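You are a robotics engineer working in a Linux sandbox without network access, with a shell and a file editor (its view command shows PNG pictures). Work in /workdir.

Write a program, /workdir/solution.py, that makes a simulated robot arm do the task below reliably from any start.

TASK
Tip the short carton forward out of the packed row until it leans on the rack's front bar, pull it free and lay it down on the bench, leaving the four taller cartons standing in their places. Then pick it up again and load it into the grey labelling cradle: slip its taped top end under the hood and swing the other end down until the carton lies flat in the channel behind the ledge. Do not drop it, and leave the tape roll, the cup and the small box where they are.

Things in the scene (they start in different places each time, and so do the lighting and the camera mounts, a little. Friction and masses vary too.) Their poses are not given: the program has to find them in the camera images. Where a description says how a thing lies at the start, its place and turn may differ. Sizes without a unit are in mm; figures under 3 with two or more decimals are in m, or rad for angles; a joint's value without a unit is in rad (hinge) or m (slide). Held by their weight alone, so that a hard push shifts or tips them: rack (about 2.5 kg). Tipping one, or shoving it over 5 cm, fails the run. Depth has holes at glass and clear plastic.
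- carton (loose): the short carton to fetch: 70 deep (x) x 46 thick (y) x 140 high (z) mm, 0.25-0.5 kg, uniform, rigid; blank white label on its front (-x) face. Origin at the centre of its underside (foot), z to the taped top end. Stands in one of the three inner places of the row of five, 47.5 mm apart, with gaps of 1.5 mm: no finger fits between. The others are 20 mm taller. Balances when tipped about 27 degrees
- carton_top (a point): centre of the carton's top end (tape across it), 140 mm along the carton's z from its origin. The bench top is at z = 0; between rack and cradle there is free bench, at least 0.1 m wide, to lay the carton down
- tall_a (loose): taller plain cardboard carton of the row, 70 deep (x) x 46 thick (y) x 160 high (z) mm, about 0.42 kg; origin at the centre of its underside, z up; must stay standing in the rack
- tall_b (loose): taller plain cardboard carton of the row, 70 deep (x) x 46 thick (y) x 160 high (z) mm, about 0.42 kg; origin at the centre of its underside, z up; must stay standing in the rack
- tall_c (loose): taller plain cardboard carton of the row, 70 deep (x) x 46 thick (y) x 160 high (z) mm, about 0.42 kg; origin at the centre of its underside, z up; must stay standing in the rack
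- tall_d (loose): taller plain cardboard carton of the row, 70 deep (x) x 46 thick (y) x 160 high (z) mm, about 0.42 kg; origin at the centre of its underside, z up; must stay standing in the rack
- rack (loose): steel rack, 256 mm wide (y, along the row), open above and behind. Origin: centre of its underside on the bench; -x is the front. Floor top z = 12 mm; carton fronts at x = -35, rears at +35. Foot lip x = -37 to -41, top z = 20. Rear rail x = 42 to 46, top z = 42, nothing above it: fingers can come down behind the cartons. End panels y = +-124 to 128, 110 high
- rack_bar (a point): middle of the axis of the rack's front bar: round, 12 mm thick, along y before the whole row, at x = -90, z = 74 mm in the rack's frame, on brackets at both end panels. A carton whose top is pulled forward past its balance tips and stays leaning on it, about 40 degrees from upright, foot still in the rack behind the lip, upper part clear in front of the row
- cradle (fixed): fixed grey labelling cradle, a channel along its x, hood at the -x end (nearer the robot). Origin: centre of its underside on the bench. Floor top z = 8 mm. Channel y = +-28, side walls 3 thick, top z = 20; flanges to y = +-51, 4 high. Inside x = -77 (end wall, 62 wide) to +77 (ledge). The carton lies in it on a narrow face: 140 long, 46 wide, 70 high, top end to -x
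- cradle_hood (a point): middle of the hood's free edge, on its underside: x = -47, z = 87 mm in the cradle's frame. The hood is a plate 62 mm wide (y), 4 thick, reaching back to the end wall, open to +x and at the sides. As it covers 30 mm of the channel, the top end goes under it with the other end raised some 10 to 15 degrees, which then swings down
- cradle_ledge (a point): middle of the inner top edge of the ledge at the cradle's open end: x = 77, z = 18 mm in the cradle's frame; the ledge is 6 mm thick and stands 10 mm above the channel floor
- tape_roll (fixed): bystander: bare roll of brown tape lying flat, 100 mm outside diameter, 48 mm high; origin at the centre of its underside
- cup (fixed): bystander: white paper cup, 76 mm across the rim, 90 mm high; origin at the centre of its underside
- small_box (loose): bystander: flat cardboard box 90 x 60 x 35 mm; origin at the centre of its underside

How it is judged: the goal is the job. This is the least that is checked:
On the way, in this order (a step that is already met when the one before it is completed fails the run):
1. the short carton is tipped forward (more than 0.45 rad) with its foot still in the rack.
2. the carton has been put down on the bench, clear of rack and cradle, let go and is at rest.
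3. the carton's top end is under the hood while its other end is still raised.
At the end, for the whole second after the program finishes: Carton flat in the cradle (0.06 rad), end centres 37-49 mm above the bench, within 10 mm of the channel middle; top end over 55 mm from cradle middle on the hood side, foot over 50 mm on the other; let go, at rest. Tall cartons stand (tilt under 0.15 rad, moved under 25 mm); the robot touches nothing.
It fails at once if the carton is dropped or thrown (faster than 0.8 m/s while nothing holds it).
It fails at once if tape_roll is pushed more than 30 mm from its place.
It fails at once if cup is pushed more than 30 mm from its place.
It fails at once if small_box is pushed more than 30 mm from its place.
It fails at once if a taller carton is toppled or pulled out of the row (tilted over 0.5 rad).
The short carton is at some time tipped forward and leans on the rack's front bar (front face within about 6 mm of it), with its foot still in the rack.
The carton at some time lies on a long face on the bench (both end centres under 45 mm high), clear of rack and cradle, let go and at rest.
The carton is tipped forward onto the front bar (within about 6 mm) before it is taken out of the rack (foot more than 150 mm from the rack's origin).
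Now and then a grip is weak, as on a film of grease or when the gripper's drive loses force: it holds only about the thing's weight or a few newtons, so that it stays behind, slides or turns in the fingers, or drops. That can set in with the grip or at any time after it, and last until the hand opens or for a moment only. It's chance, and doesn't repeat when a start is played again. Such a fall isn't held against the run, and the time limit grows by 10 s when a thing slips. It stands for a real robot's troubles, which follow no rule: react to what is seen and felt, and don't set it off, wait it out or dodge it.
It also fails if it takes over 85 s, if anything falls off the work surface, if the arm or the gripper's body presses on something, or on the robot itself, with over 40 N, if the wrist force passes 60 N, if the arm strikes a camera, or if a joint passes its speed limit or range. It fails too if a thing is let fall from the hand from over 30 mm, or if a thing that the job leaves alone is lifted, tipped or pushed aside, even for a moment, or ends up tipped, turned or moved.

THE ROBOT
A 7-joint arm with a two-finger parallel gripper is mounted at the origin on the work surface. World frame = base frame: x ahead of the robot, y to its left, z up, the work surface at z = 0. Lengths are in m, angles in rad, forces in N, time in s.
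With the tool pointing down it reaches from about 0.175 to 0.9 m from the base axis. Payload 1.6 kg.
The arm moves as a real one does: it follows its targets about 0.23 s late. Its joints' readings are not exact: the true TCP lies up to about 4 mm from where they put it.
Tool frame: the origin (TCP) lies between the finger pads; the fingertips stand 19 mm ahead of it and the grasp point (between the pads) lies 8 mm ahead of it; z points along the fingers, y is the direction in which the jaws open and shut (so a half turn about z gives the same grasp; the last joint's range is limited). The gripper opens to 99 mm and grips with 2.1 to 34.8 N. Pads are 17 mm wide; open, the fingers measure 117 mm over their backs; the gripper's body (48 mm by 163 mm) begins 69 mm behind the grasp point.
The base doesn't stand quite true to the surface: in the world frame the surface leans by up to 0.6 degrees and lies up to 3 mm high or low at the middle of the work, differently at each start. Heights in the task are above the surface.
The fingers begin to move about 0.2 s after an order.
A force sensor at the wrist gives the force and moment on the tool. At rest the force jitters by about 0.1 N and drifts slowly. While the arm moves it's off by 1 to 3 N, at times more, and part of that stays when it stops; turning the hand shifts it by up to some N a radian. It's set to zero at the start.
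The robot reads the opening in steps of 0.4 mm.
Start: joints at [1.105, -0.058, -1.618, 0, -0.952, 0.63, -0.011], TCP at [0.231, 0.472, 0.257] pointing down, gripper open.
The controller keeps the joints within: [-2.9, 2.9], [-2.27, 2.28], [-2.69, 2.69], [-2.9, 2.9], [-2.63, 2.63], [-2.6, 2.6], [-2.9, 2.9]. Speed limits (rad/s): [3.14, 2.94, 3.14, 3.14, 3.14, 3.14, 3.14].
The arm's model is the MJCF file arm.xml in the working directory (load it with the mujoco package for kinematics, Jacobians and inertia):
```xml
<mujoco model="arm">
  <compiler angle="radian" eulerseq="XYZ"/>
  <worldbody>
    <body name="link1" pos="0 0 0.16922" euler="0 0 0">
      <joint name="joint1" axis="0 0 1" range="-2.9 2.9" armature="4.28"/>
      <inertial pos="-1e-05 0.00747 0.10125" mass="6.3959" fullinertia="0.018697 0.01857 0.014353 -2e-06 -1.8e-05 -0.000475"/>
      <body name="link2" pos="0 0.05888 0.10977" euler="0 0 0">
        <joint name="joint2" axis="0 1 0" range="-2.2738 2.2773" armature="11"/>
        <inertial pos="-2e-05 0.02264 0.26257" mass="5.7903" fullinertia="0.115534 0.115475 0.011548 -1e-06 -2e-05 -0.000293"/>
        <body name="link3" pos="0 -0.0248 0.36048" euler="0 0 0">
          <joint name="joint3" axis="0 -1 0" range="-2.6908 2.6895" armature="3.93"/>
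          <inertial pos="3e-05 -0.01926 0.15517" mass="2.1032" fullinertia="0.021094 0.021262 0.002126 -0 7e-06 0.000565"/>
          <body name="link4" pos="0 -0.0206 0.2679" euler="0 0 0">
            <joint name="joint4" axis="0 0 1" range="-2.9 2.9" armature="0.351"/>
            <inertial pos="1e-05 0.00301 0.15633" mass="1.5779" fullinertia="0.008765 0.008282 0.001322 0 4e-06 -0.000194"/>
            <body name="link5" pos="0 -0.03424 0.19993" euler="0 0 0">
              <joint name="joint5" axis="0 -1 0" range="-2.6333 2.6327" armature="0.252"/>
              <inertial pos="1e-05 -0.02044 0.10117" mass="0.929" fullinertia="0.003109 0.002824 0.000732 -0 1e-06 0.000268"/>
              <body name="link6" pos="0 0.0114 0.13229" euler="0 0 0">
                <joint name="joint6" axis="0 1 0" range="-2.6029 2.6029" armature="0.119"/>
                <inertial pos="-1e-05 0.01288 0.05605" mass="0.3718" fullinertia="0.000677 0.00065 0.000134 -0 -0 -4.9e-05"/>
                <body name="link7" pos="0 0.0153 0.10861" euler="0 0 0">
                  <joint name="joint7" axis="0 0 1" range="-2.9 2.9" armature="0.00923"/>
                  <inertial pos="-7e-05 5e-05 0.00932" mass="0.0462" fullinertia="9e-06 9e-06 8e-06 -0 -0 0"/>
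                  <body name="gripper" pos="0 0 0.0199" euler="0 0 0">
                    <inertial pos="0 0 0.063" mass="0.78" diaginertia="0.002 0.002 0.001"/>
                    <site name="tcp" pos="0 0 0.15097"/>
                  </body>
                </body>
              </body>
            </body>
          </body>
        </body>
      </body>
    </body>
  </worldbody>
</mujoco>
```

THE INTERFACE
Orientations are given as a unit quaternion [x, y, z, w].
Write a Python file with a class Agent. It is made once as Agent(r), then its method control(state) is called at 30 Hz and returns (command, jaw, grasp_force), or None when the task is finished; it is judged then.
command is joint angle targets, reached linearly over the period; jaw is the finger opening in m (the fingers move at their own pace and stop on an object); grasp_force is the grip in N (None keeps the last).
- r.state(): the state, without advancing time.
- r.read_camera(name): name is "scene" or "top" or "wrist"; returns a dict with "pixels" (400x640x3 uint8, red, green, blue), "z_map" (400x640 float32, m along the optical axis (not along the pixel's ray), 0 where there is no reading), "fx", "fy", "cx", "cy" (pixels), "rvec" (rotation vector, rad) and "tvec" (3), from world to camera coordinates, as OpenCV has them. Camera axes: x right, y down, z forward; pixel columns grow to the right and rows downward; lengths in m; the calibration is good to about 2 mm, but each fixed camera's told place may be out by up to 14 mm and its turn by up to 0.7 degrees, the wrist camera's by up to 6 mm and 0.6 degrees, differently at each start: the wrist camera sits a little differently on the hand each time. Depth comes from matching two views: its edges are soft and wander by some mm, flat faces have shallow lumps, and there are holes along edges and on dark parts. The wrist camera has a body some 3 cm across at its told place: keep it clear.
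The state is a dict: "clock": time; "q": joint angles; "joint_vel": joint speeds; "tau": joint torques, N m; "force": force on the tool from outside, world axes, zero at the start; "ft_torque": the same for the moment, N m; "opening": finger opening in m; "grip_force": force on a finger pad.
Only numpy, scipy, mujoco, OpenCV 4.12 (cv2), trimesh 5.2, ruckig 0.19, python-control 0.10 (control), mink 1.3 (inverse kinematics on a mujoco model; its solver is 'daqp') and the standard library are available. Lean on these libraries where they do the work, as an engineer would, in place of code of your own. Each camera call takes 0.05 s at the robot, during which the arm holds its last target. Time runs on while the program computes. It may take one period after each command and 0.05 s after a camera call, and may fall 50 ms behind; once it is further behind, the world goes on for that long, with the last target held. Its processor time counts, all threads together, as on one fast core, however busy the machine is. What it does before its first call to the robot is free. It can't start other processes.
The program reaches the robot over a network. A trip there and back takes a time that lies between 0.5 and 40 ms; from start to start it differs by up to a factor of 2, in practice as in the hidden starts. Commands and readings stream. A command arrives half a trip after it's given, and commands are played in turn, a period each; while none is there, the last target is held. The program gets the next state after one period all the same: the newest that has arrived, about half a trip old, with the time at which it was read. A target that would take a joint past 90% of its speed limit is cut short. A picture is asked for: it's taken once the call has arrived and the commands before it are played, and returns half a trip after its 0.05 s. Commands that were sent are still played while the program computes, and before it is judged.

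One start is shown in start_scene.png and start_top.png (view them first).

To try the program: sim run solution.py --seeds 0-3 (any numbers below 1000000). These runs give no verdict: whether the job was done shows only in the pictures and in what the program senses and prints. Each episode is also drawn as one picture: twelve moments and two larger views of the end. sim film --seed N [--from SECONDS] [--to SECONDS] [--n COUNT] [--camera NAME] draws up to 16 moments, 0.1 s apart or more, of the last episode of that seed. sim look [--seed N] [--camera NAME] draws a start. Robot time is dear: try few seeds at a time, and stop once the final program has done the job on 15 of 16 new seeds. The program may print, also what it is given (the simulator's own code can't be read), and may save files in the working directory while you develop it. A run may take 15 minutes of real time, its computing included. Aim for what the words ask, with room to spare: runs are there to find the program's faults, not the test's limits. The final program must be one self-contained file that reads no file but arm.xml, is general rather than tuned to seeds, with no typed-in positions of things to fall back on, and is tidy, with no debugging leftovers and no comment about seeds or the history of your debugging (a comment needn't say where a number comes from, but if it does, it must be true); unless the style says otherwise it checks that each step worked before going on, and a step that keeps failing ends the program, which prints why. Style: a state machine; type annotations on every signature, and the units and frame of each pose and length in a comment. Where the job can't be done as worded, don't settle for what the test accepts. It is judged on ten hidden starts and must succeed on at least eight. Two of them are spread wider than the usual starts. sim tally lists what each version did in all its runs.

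View /workdir/start_scene.png

View /workdir/start_top.png

```bash
cd /workdir; ls -la; sim --help; sim run --help; sim film --help; sim look --help; nproc; python -V
```

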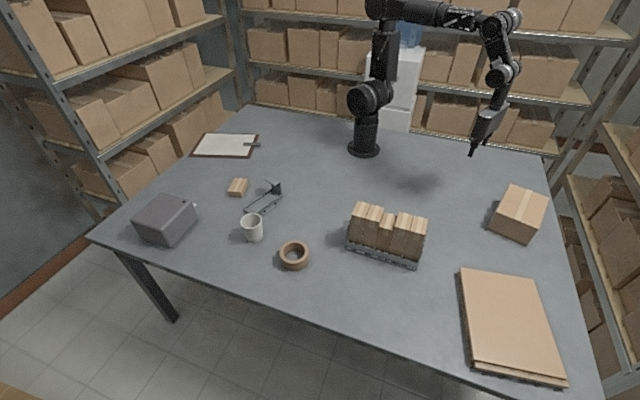

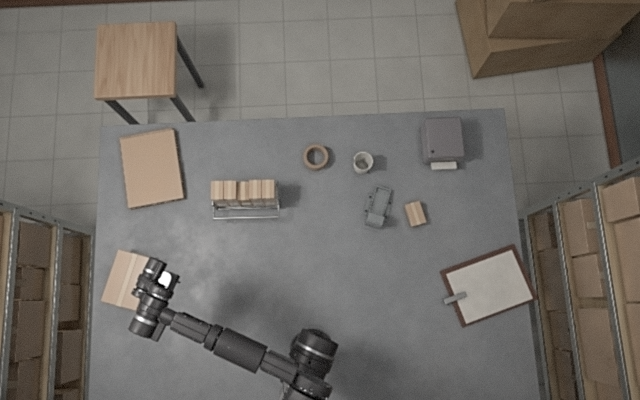

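```text
total 728
drwxr-xr-x  3 agent agent   4096 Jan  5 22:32 .
drwxr-xr-x 23 root  root    4096 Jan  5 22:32 ..
-rw-r--r--  1 agent agent   2408 Jan  1  1970 arm.xml
drwxr-xr-x  2 agent agent   4096 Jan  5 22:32 pics
-rw-r--r--  1 agent agent 383973 Jan  1  1970 start_scene.png
-rw-r--r--  1 agent agent 343328 Jan  1  1970 start_top.png
usage: sim [-h] {run,look,film,tally} ...

positional arguments:
  {run,look,film,tally}

options:
  -h, --help            show this help message and exit
usage: sim run [-h] [--seeds SEEDS] [--film] program

positional arguments:
  program

options:
  -h, --help     show this help message and exit
  --seeds SEEDS
  --film
usage: sim film [-h] [--seed SEED] [--from START] [--to STOP] [--n N]
                [--camera CAMERA]

options:
  -h, --help       show this help message and exit
  --seed SEED
  --from START
  --to STOP
  --n N
  --camera CAMERA
usage: sim look [-h] [--seed SEED] [--camera CAMERA]

options:
  -h, --help       show this help message and exit
  --seed SEED
  --camera CAMERA
4
Python 3.13.15
```

```bash
cd /workdir; mkdir -p dev data; cat > dev/cap.py <<'E'
import numpy as np, pickle, time, os
class Agent:
    def __init__(s,r):
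        s.r=r
    def control(s,st):
        d={n:s.r.read_camera(n) for n in ("scene","top","wrist")}
        d['state']=st
        k=int(abs(d['top']['tvec'][0])*1e7)%100000
        pickle.dump(d,open(f'data/start_{k}.pkl','wb'))
        print(k,st)
        for n in ("scene","top","wrist"):
            print(n,{a:b for a,b in d[n].items() if a not in('pixels','z_map')})
        return None
E
sim run dev/cap.py --seeds 0-7; ls data pics
```

```text
seed 0: ran (1.47 s)
  peaks (forces smoothed over 0.04 s; joint_speed as a share of its limit): {'wrist_N': 0.02, 'joint_speed': 0.0}
  printed:
    82120 {'clock': 0.0, 'q': array([ 1.10466998e+00, -5.76081597e-02, -1.61843036e+00,  7.42698604e-05,
           -9.51947340e-01,  6.29726216e-01, -1.12419753e-02]), 'joint_vel': array([-1.38556656e-03, -6.13527577e-04, -7.09858448e-04, -9.97623747e-05,
           -2.40295861e-04,  1.87163739e-03,  5.31803258e-04]), 'tau': array([-3.23095548e-02, -2.06102508e+01,  2.10818748e+01, -5.57378833e-01,
            1.47960397e+00,  7.88892734e-03,  4.12836184e-03]), 'force': array([0., 0., 0.]), 'ft_torque': array([-0.00261081, -0.00168877, -0.00392707]), 'grip_force': 0.0, 'opening': 0.09926399999999999}
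    scene {'fx': 300.4643870802744, 'fy': 300.4643870802744, 'cx': 318.1395255430556, 'cy': 198.09478106789712, 'rvec': array([ 1.40626618,  2.13786901, -0.86727027]), 'tvec': array([ 0.24789598, -0.27409726,  1.58178254])}
    top {'fx': 515.4601626921699, 'fy': 515.4601626921699, 'cx': 320.45233144788057, 'cy': 195.39844551439145, 'rvec': array([ 2.08163939, -2.13281596,  0.21718008]), 'tvec': array([-0.03821209,  0.59420416,  1.95325037])}
    wrist {'fx': 296.1981047906587, 'fy': 296.1981047906587, 'cx': 316.22822675700246, 'cy': 201.1090889234405, 'rvec': array([-2.80149964,  0.65014616,  0.08621473]), 'tvec': array([0.01029962, 0.47081509, 0.53365671])}
seed 1: ran (1.46 s)
  peaks (forces smoothed over 0.04 s; joint_speed as a share of its limit): {'wrist_N': 0.02, 'joint_speed': 0.0}
  printed:
    4793 {'clock': 0.0, 'q': array([ 1.10470952e+00, -5.72142400e-02, -1.61848237e+00,  3.97288523e-05,
           -9.51942755e-01,  6.29831823e-01, -1.13155620e-02]), 'joint_vel': array([-1.34387037e-03, -2.40949252e-05,  1.25808993e-03,  8.69700392e-04,
            1.37605095e-03,  1.29409655e-03,  5.65211458e-04]), 'tau': array([-1.64941012e-01, -1.88136355e+01,  2.11113718e+01, -5.69283855e-01,
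            1.51441753e+00, -6.50557268e-03,  4.07219072e-03]), 'force': array([0., 0., 0.]), 'ft_torque': array([ 0.00387527, -0.00886645,  0.00262323]), 'grip_force': 0.0, 'opening': 0.09926399999999999}
    scene {'fx': 300.4643870802744, 'fy': 300.4643870802744, 'cx': 318.1395255430556, 'cy': 198.09478106789712, 'rvec': array([ 1.43111451,  2.09681491, -0.87909747]), 'tvec': array([ 0.23034301, -0.29642991,  1.55696189])}
    top {'fx': 515.4601626921699, 'fy': 515.4601626921699, 'cx': 320.45233144788057, 'cy': 195.39844551439145, 'rvec': array([ 2.0720477 , -2.14144144,  0.20863996]), 'tvec': array([4.79389236e-04, 5.79883477e-01, 1.97240725e+00])}
    wrist {'fx': 296.1981047906587, 'fy': 296.1981047906587, 'cx': 316.22822675700246, 'cy': 201.1090889234405, 'rvec': array([-2.80114156,  0.65005785,  0.08633655]), 'tvec': array([0.01030116, 0.47070887, 0.53363152])}
seed 2: ran (1.47 s)
  peaks (forces smoothed over 0.04 s; joint_speed as a share of its limit): {'wrist_N': 0.02, 'joint_speed': 0.0}
  printed:
    31775 {'clock': 0.0, 'q': array([ 1.10475700e+00, -5.75717689e-02, -1.61768764e+00,  7.00205282e-05,
           -9.51977330e-01,  6.29851659e-01, -1.12910058e-02]), 'joint_vel': array([ 8.26534372e-04,  5.73279671e-04,  1.42836227e-03, -7.27800577e-04,
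            4.37711483e-04,  7.83148310e-04, -9.49187612e-05]), 'tau': array([-4.79875242e-04, -2.06797447e+01,  2.23337619e+01, -5.53222284e-01,
            1.47614924e+00,  8.86861943e-03, -6.94391262e-04]), 'force': array([0., 0., 0.]), 'ft_torque': array([ 0.00097597,  0.00509172, -0.00277314]), 'grip_force': 0.0, 'opening': 0.09926399999999999}
    scene {'fx': 300.4643870802744, 'fy': 300.4643870802744, 'cx': 318.1395255430556, 'cy': 198.09478106789712, 'rvec': array([ 1.42049228,  2.13818571, -0.89339441]), 'tvec': array([ 0.26572905, -0.29975131,  1.57515978])}
    top {'fx': 515.4601626921699, 'fy': 515.4601626921699, 'cx': 320.45233144788057, 'cy': 195.39844551439145, 'rvec': array([ 2.04443137, -2.16300248,  0.23277223]), 'tvec': array([-0.01317753,  0.60587072,  1.97445511])}
    wrist {'fx': 296.1981047906587, 'fy': 296.1981047906587, 'cx': 316.22822675700246, 'cy': 201.1090889234405, 'rvec': array([-2.80224533,  0.65032266,  0.08596707]), 'tvec': array([0.01029348, 0.47129633, 0.53379974])}
seed 3: ran (1.47 s)
  peaks (forces smoothed over 0.04 s; joint_speed as a share of its limit): {'wrist_N': 0.02, 'joint_speed': 0.0}
  printed:
    5232 {'clock': 0.0, 'q': array([ 1.10471721e+00, -5.75785646e-02, -1.61772475e+00,  6.11525134e-05,
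           -9.51886140e-01,  6.29804145e-01, -1.12790260e-02]), 'joint_vel': array([ 1.13770035e-04,  7.90358177e-04, -6.11260911e-05, -7.47189635e-04,
            8.58549971e-05, -8.15281595e-04,  3.36122280e-05]), 'tau': array([ 1.76986371e-01, -2.06790734e+01,  2.23358098e+01, -5.22825133e-01,
            1.47566717e+00,  1.32928681e-02,  5.04167175e-03]), 'force': array([0., 0., 0.]), 'ft_torque': array([-0.00257916, -0.0035855 , -0.00548286]), 'grip_force': 0.0, 'opening': 0.09926399999999999}
    scene {'fx': 300.4643870802744, 'fy': 300.4643870802744, 'cx': 318.1395255430556, 'cy': 198.09478106789712, 'rvec': array([ 1.43294046,  2.14113757, -0.88763193]), 'tvec': array([ 0.27093073, -0.30569828,  1.56955468])}
    top {'fx': 515.4601626921699, 'fy': 515.4601626921699, 'cx': 320.45233144788057, 'cy': 195.39844551439145, 'rvec': array([ 2.13714564, -2.08761112,  0.21775492]), 'tvec': array([-0.05052321,  0.56855114,  1.97852848])}
    wrist {'fx': 296.1981047906587, 'fy': 296.1981047906587, 'cx': 316.22822675700246, 'cy': 201.1090889234405, 'rvec': array([-2.80224191,  0.65032826,  0.0859618 ]), 'tvec': array([0.01029105, 0.47129214, 0.53380388])}
seed 4: ran (1.46 s)
  peaks (forces smoothed over 0.04 s; joint_speed as a share of its limit): {'wrist_N': 0.02, 'joint_speed': 0.0}
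  printed:
    11747 {'clock': 0.0, 'q': array([ 1.10471778e+00, -5.75723680e-02, -1.61846998e+00,  9.76206725e-05,
           -9.51932950e-01,  6.29807602e-01, -1.13600522e-02]), 'joint_vel': array([-3.99722471e-04, -7.17489112e-04, -1.43051578e-04,  3.32787899e-04,
            2.76203891e-04,  3.81532610e-06, -5.54304907e-05]), 'tau': array([-1.13960722e-01, -2.03204037e+01,  2.11085865e+01, -5.63588546e-01,
            1.51195360e+00, -4.21666583e-03, -1.81516456e-03]), 'force': array([0., 0., 0.]), 'ft_torque': array([ 0.01018395, -0.00731454,  0.0109364 ]), 'grip_force': 0.0, 'opening': 0.09926399999999999}
    scene {'fx': 300.4643870802744, 'fy': 300.4643870802744, 'cx': 318.1395255430556, 'cy': 198.09478106789712, 'rvec': array([ 1.42130555,  2.09667873, -0.91682759]), 'tvec': array([ 0.22653108, -0.25546249,  1.59848012])}
    top {'fx': 515.4601626921699, 'fy': 515.4601626921699, 'cx': 320.45233144788057, 'cy': 195.39844551439145, 'rvec': array([ 2.16359088, -2.0545995 ,  0.22131323]), 'tvec': array([-0.06117476,  0.57977015,  1.97363196])}
    wrist {'fx': 296.1981047906587, 'fy': 296.1981047906587, 'cx': 316.22822675700246, 'cy': 201.1090889234405, 'rvec': array([-2.80148987,  0.65014085,  0.08621944]), 'tvec': array([0.01029838, 0.47080702, 0.53365724])}
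seed 5: ran (1.47 s)
  peaks (forces smoothed over 0.04 s; joint_speed as a share of its limit): {'wrist_N': 0.04, 'joint_speed': 0.0}
  printed:
    76935 {'clock': 0.0, 'q': array([ 1.10472411e+00, -5.76120109e-02, -1.61847859e+00,  1.00190318e-05,
           -9.51920241e-01,  6.29754199e-01, -1.13713318e-02]), 'joint_vel': array([-0.00062895, -0.00115306,  0.00015743,  0.00052138,  0.00035737,
           -0.00351897, -0.00023239]), 'tau': array([-3.99874159e-02, -2.07013629e+01,  2.10731302e+01, -5.68753074e-01,
            1.46760129e+00,  1.18073192e-02,  6.00155499e-03]), 'force': array([0., 0., 0.]), 'ft_torque': array([-0.00086066,  0.00230372,  0.00369288]), 'grip_force': 0.0, 'opening': 0.09926399999999999}
    scene {'fx': 300.4643870802744, 'fy': 300.4643870802744, 'cx': 318.1395255430556, 'cy': 198.09478106789712, 'rvec': array([ 1.37966103,  2.14974167, -0.87948962]), 'tvec': array([ 0.28521269, -0.27401956,  1.57066983])}
    top {'fx': 515.4601626921699, 'fy': 515.4601626921699, 'cx': 320.45233144788057, 'cy': 195.39844551439145, 'rvec': array([ 2.02860942, -2.18545944,  0.21933252]), 'tvec': array([-0.00769356,  0.58190033,  1.95702655])}
    wrist {'fx': 296.1981047906587, 'fy': 296.1981047906587, 'cx': 316.22822675700246, 'cy': 201.1090889234405, 'rvec': array([-2.80150278,  0.65014635,  0.08621413]), 'tvec': array([0.01030001, 0.4708216 , 0.53365251])}
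seed 6: ran (1.47 s)
  peaks (forces smoothed over 0.04 s; joint_speed as a share of its limit): {'wrist_N': 0.02, 'joint_speed': 0.0}
  printed:
    47252 {'clock': 0.0, 'q': array([ 1.10466919e+00, -5.76181501e-02, -1.61848053e+00,  5.30634517e-05,
           -9.51992280e-01,  6.29853317e-01, -1.13067846e-02]), 'joint_vel': array([ 1.64760029e-04, -8.35003627e-04, -6.24657920e-04,  4.04640874e-04,
           -7.60226891e-05, -4.86397003e-04,  3.38377541e-04]), 'tau': array([-1.47066919e-01, -2.03951603e+01,  2.11037360e+01, -5.73719814e-01,
            1.49967635e+00, -1.48640927e-03,  9.60942458e-04]), 'force': array([0., 0., 0.]), 'ft_torque': array([0.00448037, 0.00163045, 0.00207802]), 'grip_force': 0.0, 'opening': 0.09926399999999999}
    scene {'fx': 300.4643870802744, 'fy': 300.4643870802744, 'cx': 318.1395255430556, 'cy': 198.09478106789712, 'rvec': array([ 1.42463882,  2.12718213, -0.87769607]), 'tvec': array([ 0.24452155, -0.29142683,  1.5793683 ])}
    top {'fx': 515.4601626921699, 'fy': 515.4601626921699, 'cx': 320.45233144788057, 'cy': 195.39844551439145, 'rvec': array([ 2.14444473, -2.09449296,  0.21821443]), 'tvec': array([-0.07472525,  0.59443951,  1.97006207])}
    wrist {'fx': 296.1981047906587, 'fy': 296.1981047906587, 'cx': 316.22822675700246, 'cy': 201.1090889234405, 'rvec': array([-2.80149292,  0.65014003,  0.08622033]), 'tvec': array([0.01030027, 0.47080968, 0.53365748])}
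seed 7: ran (1.47 s)
  peaks (forces smoothed over 0.04 s; joint_speed as a share of its limit): {'wrist_N': 0.01, 'joint_speed': 0.0}
  printed:
    39138 {'clock': 0.0, 'q': array([ 1.10467863e+00, -5.75701723e-02, -1.61771711e+00, -6.62914815e-06,
           -9.51926670e-01,  6.29762587e-01, -1.13086786e-02]), 'joint_vel': array([ 8.57893497e-05,  1.16424612e-04,  1.62414814e-03, -9.24037659e-04,
            7.53661435e-04,  1.15715099e-03, -5.85892814e-04]), 'tau': array([ 6.09055184e-02, -2.07590443e+01,  2.23231857e+01, -5.40256736e-01,
            1.46459415e+00,  8.20131467e-03,  4.48008659e-03]), 'force': array([0., 0., 0.]), 'ft_torque': array([-0.00546907,  0.00366255,  0.00992209]), 'grip_force': 0.0, 'opening': 0.09926399999999999}
    scene {'fx': 300.4643870802744, 'fy': 300.4643870802744, 'cx': 318.1395255430556, 'cy': 198.09478106789712, 'rvec': array([ 1.44048057,  2.11572231, -0.89335998]), 'tvec': array([ 0.25258603, -0.28448112,  1.54318276])}
    top {'fx': 515.4601626921699, 'fy': 515.4601626921699, 'cx': 320.45233144788057, 'cy': 195.39844551439145, 'rvec': array([ 2.17445525, -2.00951109,  0.23538951]), 'tvec': array([-0.07391381,  0.58896131,  1.94796457])}
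    wrist {'fx': 296.1981047906587, 'fy': 296.1981047906587, 'cx': 316.22822675700246, 'cy': 201.1090889234405, 'rvec': array([-2.80224929,  0.65032519,  0.08596419]), 'tvec': array([0.0102902 , 0.47129386, 0.53379984])}
8 run
data:
start_11747.pkl
start_31775.pkl
start_39138.pkl
start_47252.pkl
start_4793.pkl
start_5232.pkl
start_76935.pkl
start_82120.pkl

pics:
```

```bash
cd /workdir; i=0; for k in 82120 4793 31775 5232 11747 76935 47252 39138; do mv data/start_$k.pkl data/s$i.pkl; i=$((i+1)); done
cat > dev/util.py <<'E'
import numpy as np, cv2, pickle, mujoco
def cloud(c):
    z=c['z_map'];v,u=np.mgrid[:400,:640]
    P=np.stack([(u-c['cx'])/c['fx']*z,(v-c['cy'])/c['fy']*z,z],-1)
    R=cv2.Rodrigues(c['rvec'])[0]
    return (P-c['tvec'])@R, z>0
def hmap(c,x0=0.1,x1=0.9,y0=-0.6,y1=0.6,res=0.003,zmax=0.18):
    P,m=cloud(c);col=c['pixels'][m];P=P[m]
    o=np.argsort(P[:,2]);P=P[o];col=col[o]
    i=((x1-P[:,0])/res).astype(int);j=((y1-P[:,1])/res).astype(int)
    H=int((x1-x0)/res);W=int((y1-y0)/res)
    k=(i>=0)&(i<H)&(j>=0)&(j<W)&(P[:,2]<0.22)
    h=np.full((H,W),np.nan);h[i[k],j[k]]=P[k,2]
    im=cv2.applyColorMap(np.clip(np.nan_to_num((h+0.02)/(zmax+0.02))*255,0,255).astype(np.uint8),cv2.COLORMAP_TURBO);im[np.isnan(h)]=0
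    cc=np.zeros((H,W,3),np.uint8);cc[i[k],j[k]]=col[k][:,::-1]
    return im,cc
def zimg(c,lo=-0.02,hi=0.18):
    P,m=cloud(c)
    im=cv2.applyColorMap(np.clip((P[...,2]-lo)/(hi-lo)*255,0,255).astype(np.uint8),cv2.COLORMAP_TURBO);im[~m]=0
    return im
E
cat > dev/v1.py <<'E'
from util import *
ims=[];zs=[]
for i in range(8):
    d=pickle.load(open(f'data/s{i}.pkl','rb'))
    ims.append(cv2.resize(d['top']['pixels'][100:320,130:500,::-1],None,fx=2,fy=2,interpolation=cv2.INTER_CUBIC))
cv2.imwrite('pics/a.png',np.vstack([np.hstack(ims[i:i+2]) for i in range(0,8,2)]))
d=pickle.load(open(f'data/s0.pkl','rb'))
cv2.imwrite('pics/b.png',np.vstack([np.hstack([d[n]['pixels'][...,::-1],zimg(d[n])]) for n in('top','scene','wrist')]))
m=mujoco.MjModel.from_xml_path('arm.xml');D=mujoco.MjData(m);D.qpos[:]=d['state']['q'];mujoco.mj_forward(m,D)
p=D.site_xpos[0];R=D.site_xmat[0].reshape(3,3);print(p,R)
for n in('top','scene','wrist'):
    Rc=cv2.Rodrigues(d[n]['rvec'])[0];pc=-Rc.T@d[n]['tvec'];print(n,pc)
print(R.T@(pc-p),R.T@Rc.T)
E
python dev/v1.py
```

View /workdir/pics/a.png

View /workdir/pics/b.png

```text
[0.2304437  0.47132619 0.25707207] [[-4.39357542e-01 -8.98312155e-01 -4.72223591e-04]
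 [-8.98311826e-01  4.39357788e-01 -7.73379491e-04]
 [ 9.02211309e-04  8.44139238e-05 -9.99999589e-01]]
top [ 0.17028207 -0.05928855  2.03401442]
scene [1.31011187 0.26534837 0.92293816]
wrist [0.25274428 0.54041426 0.38811748]
[-0.07174232  0.01033257 -0.13110932] [[ 9.54338879e-04  9.63739573e-01  2.66842884e-01]
 [-9.99997950e-01  1.39622582e-03 -1.46626038e-03]
 [-1.78566608e-03 -2.66840937e-01  9.63738930e-01]]
```

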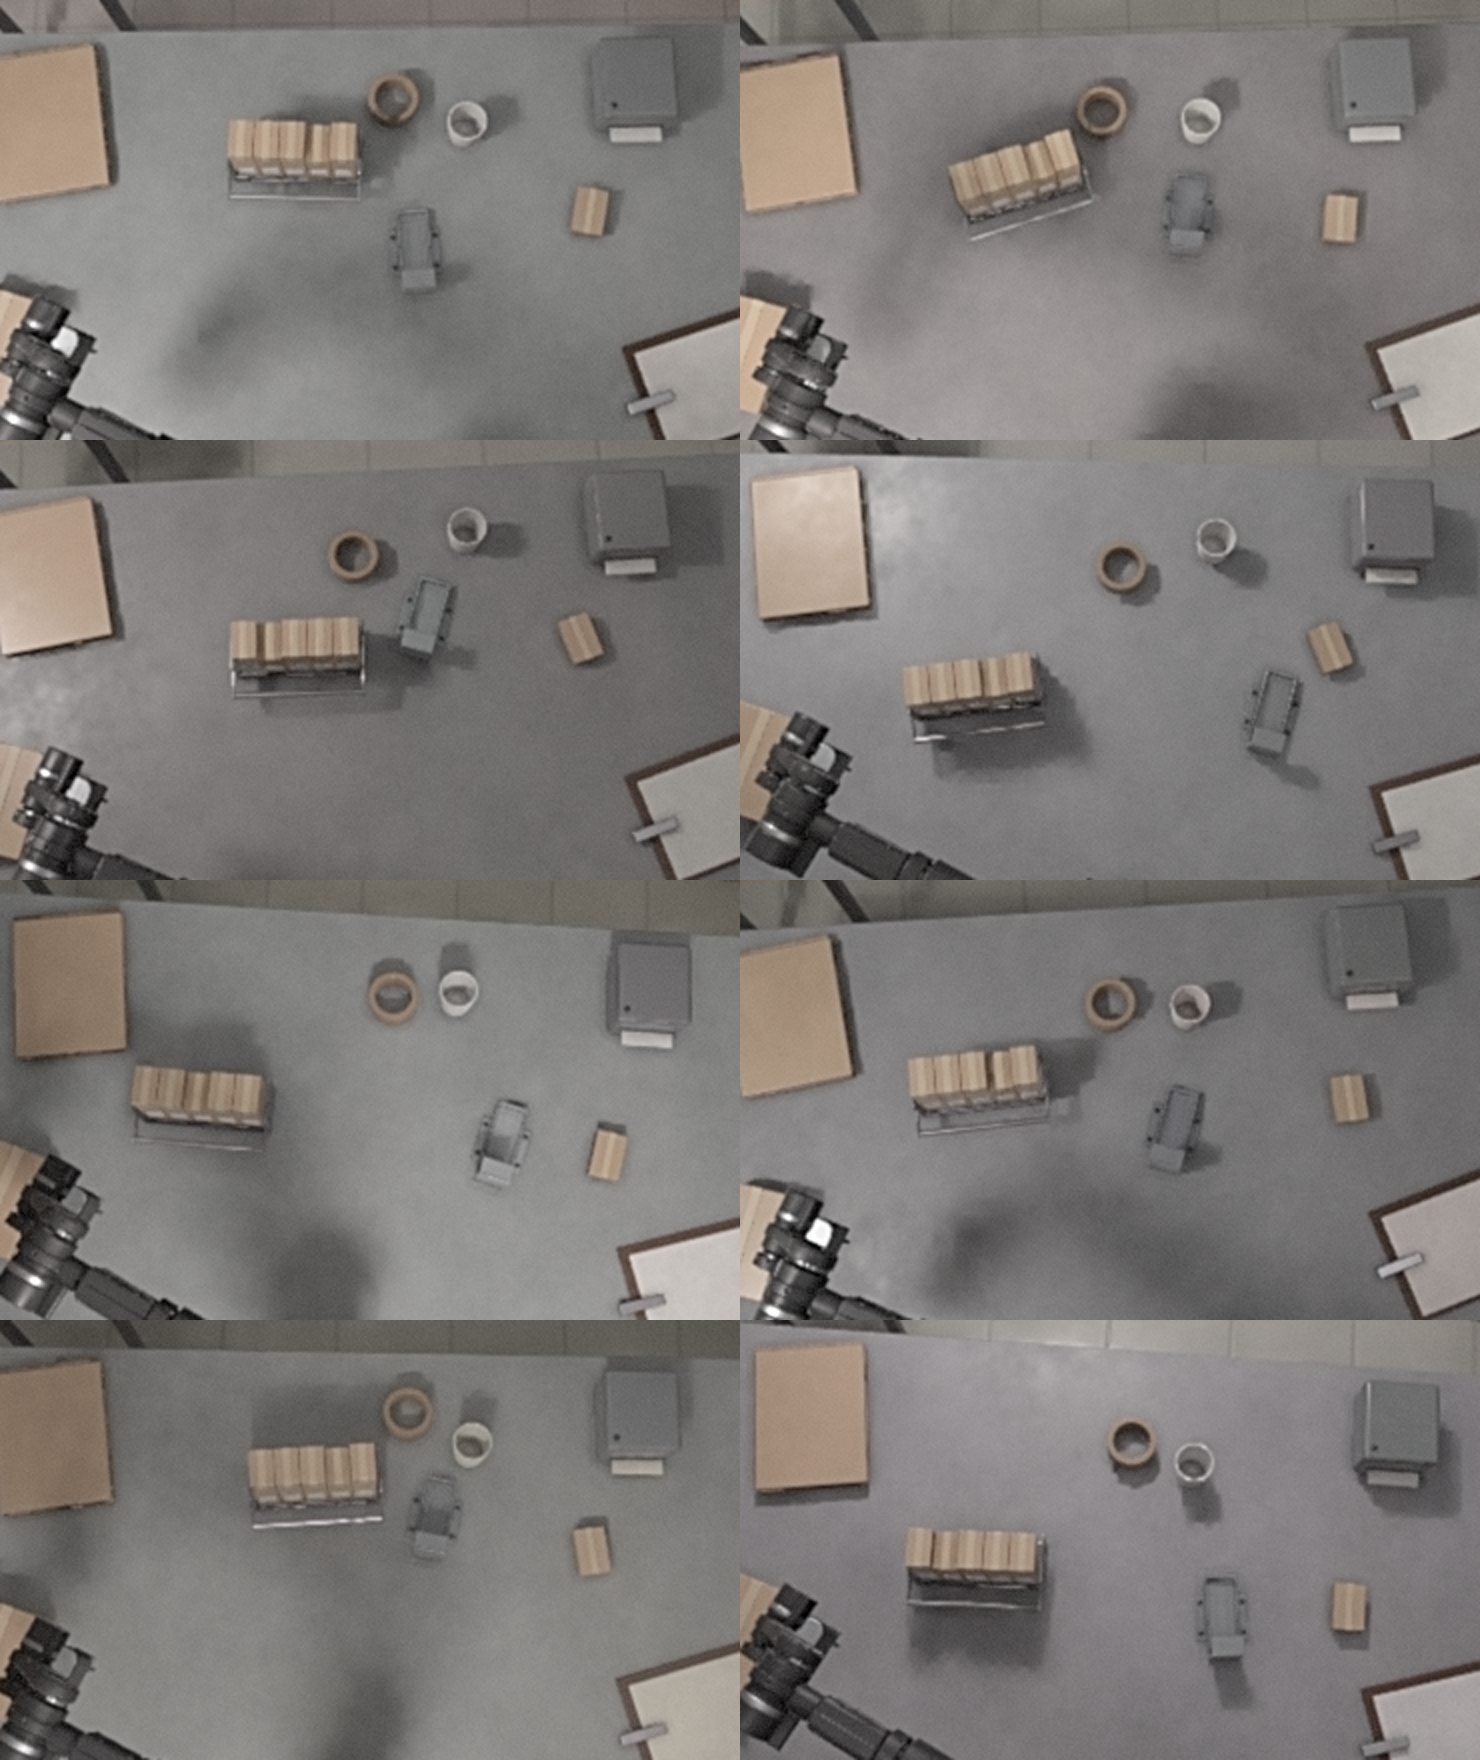

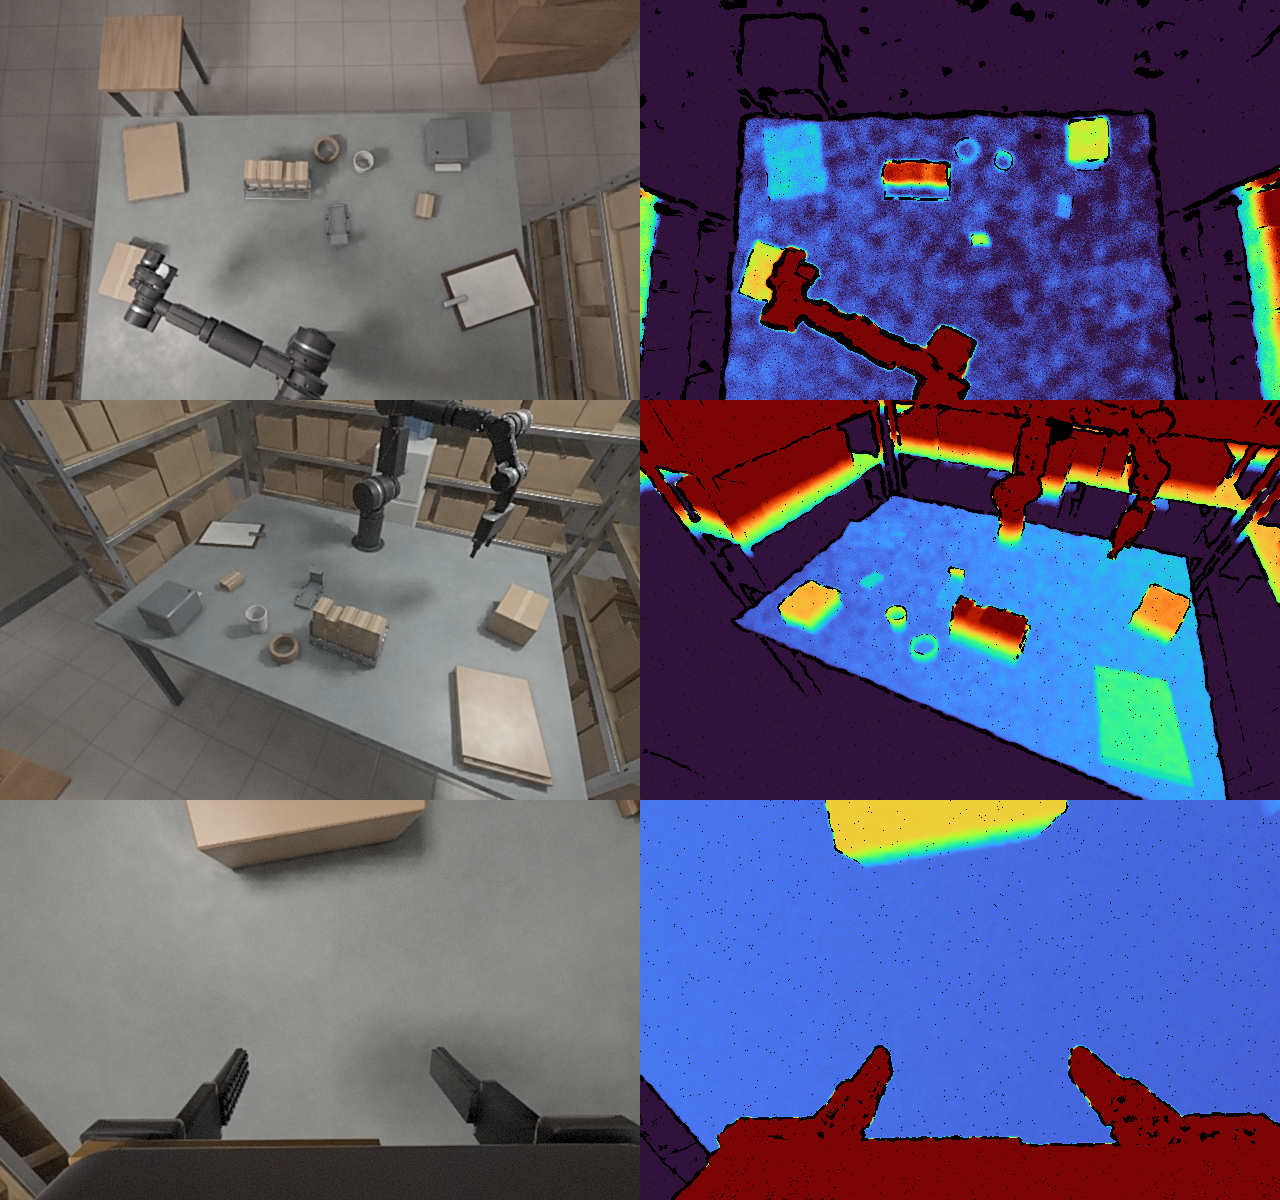

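```bash
cd /workdir; cat > dev/v2.py <<'E'
from util import *
m=mujoco.MjModel.from_xml_path('arm.xml');D=mujoco.MjData(m)
ims=[]
for i in range(8):
    d=pickle.load(open(f'data/s{i}.pkl','rb'));c=d['wrist']
    D.qpos[:]=d['state']['q'];mujoco.mj_forward(m,D)
    p=D.site_xpos[0];R=D.site_xmat[0].reshape(3,3)
    im=cv2.resize(c['pixels'][220:350,170:490,::-1],None,fx=3,fy=3,interpolation=cv2.INTER_CUBIC)
    im=(255*(im/255.)**0.6).astype(np.uint8)
    Rc=cv2.Rodrigues(c['rvec'])[0]
    for x in(-.0085,.0085):
      for y in(-.0496,.0496):
        for z in (0.019,-0.003):
          P=Rc@(p+R@[x,y,z])+c['tvec'];u=P[0]/P[2]*c['fx']+c['cx'];v=P[1]/P[2]*c['fy']+c['cy']
          cv2.circle(im,(int((u-170+.5)*3),int((v-220+.5)*3)),2,(0,0,255),-1)
    ims.append(im)
    P,k=cloud(c);k&=abs(P[...,2])<0.02;Q=P[k];A=np.c_[Q[:,:2]-p[:2],np.ones(len(Q))];s=np.linalg.lstsq(A,Q[:,2],rcond=None)[0]
    r=A@s-Q[:,2];k=abs(r)<0.003;s=np.linalg.lstsq(A[k],Q[k,2],rcond=None)[0];print(s,r[k].std(), R.T@(-Rc.T@c['tvec']-p))
cv2.imwrite('pics/a.png',np.vstack([np.hstack(ims[i:i+2]) for i in range(0,8,2)]))
E
python dev/v2.py
```

View /workdir/pics/a.png

```text
[-0.00622799  0.00470053  0.00573848] 0.0008230034136926033 [-0.07174232  0.01033257 -0.13110932]
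[-0.00907516 -0.0045626   0.00246634] 0.0008430582938929814 [-0.071765    0.01031317 -0.13116319]
[0.00858004 0.00241029 0.00086713] 0.0008432130369248637 [-0.07177859  0.01027691 -0.13116116]
[ 0.00704403 -0.00034615 -0.00376   ] 0.0009076246259533372 [-0.07175541  0.01030114 -0.13116727]
[-0.00647935 -0.00638307 -0.00413292] 0.0010142635887774266 [-0.071755    0.01028883 -0.13115478]
[ 0.00312003  0.00572132 -0.00095414] 0.0008794595233584505 [-0.07175806  0.01030785 -0.13113106]
[-0.0090051  -0.00234056  0.00842361] 0.0008200757301320164 [-0.07178527  0.01033463 -0.1311474 ]
[ 0.00621974 -0.00097045  0.00515166] 0.0008456073143965816 [-0.07175506  0.01033892 -0.13117017]
```

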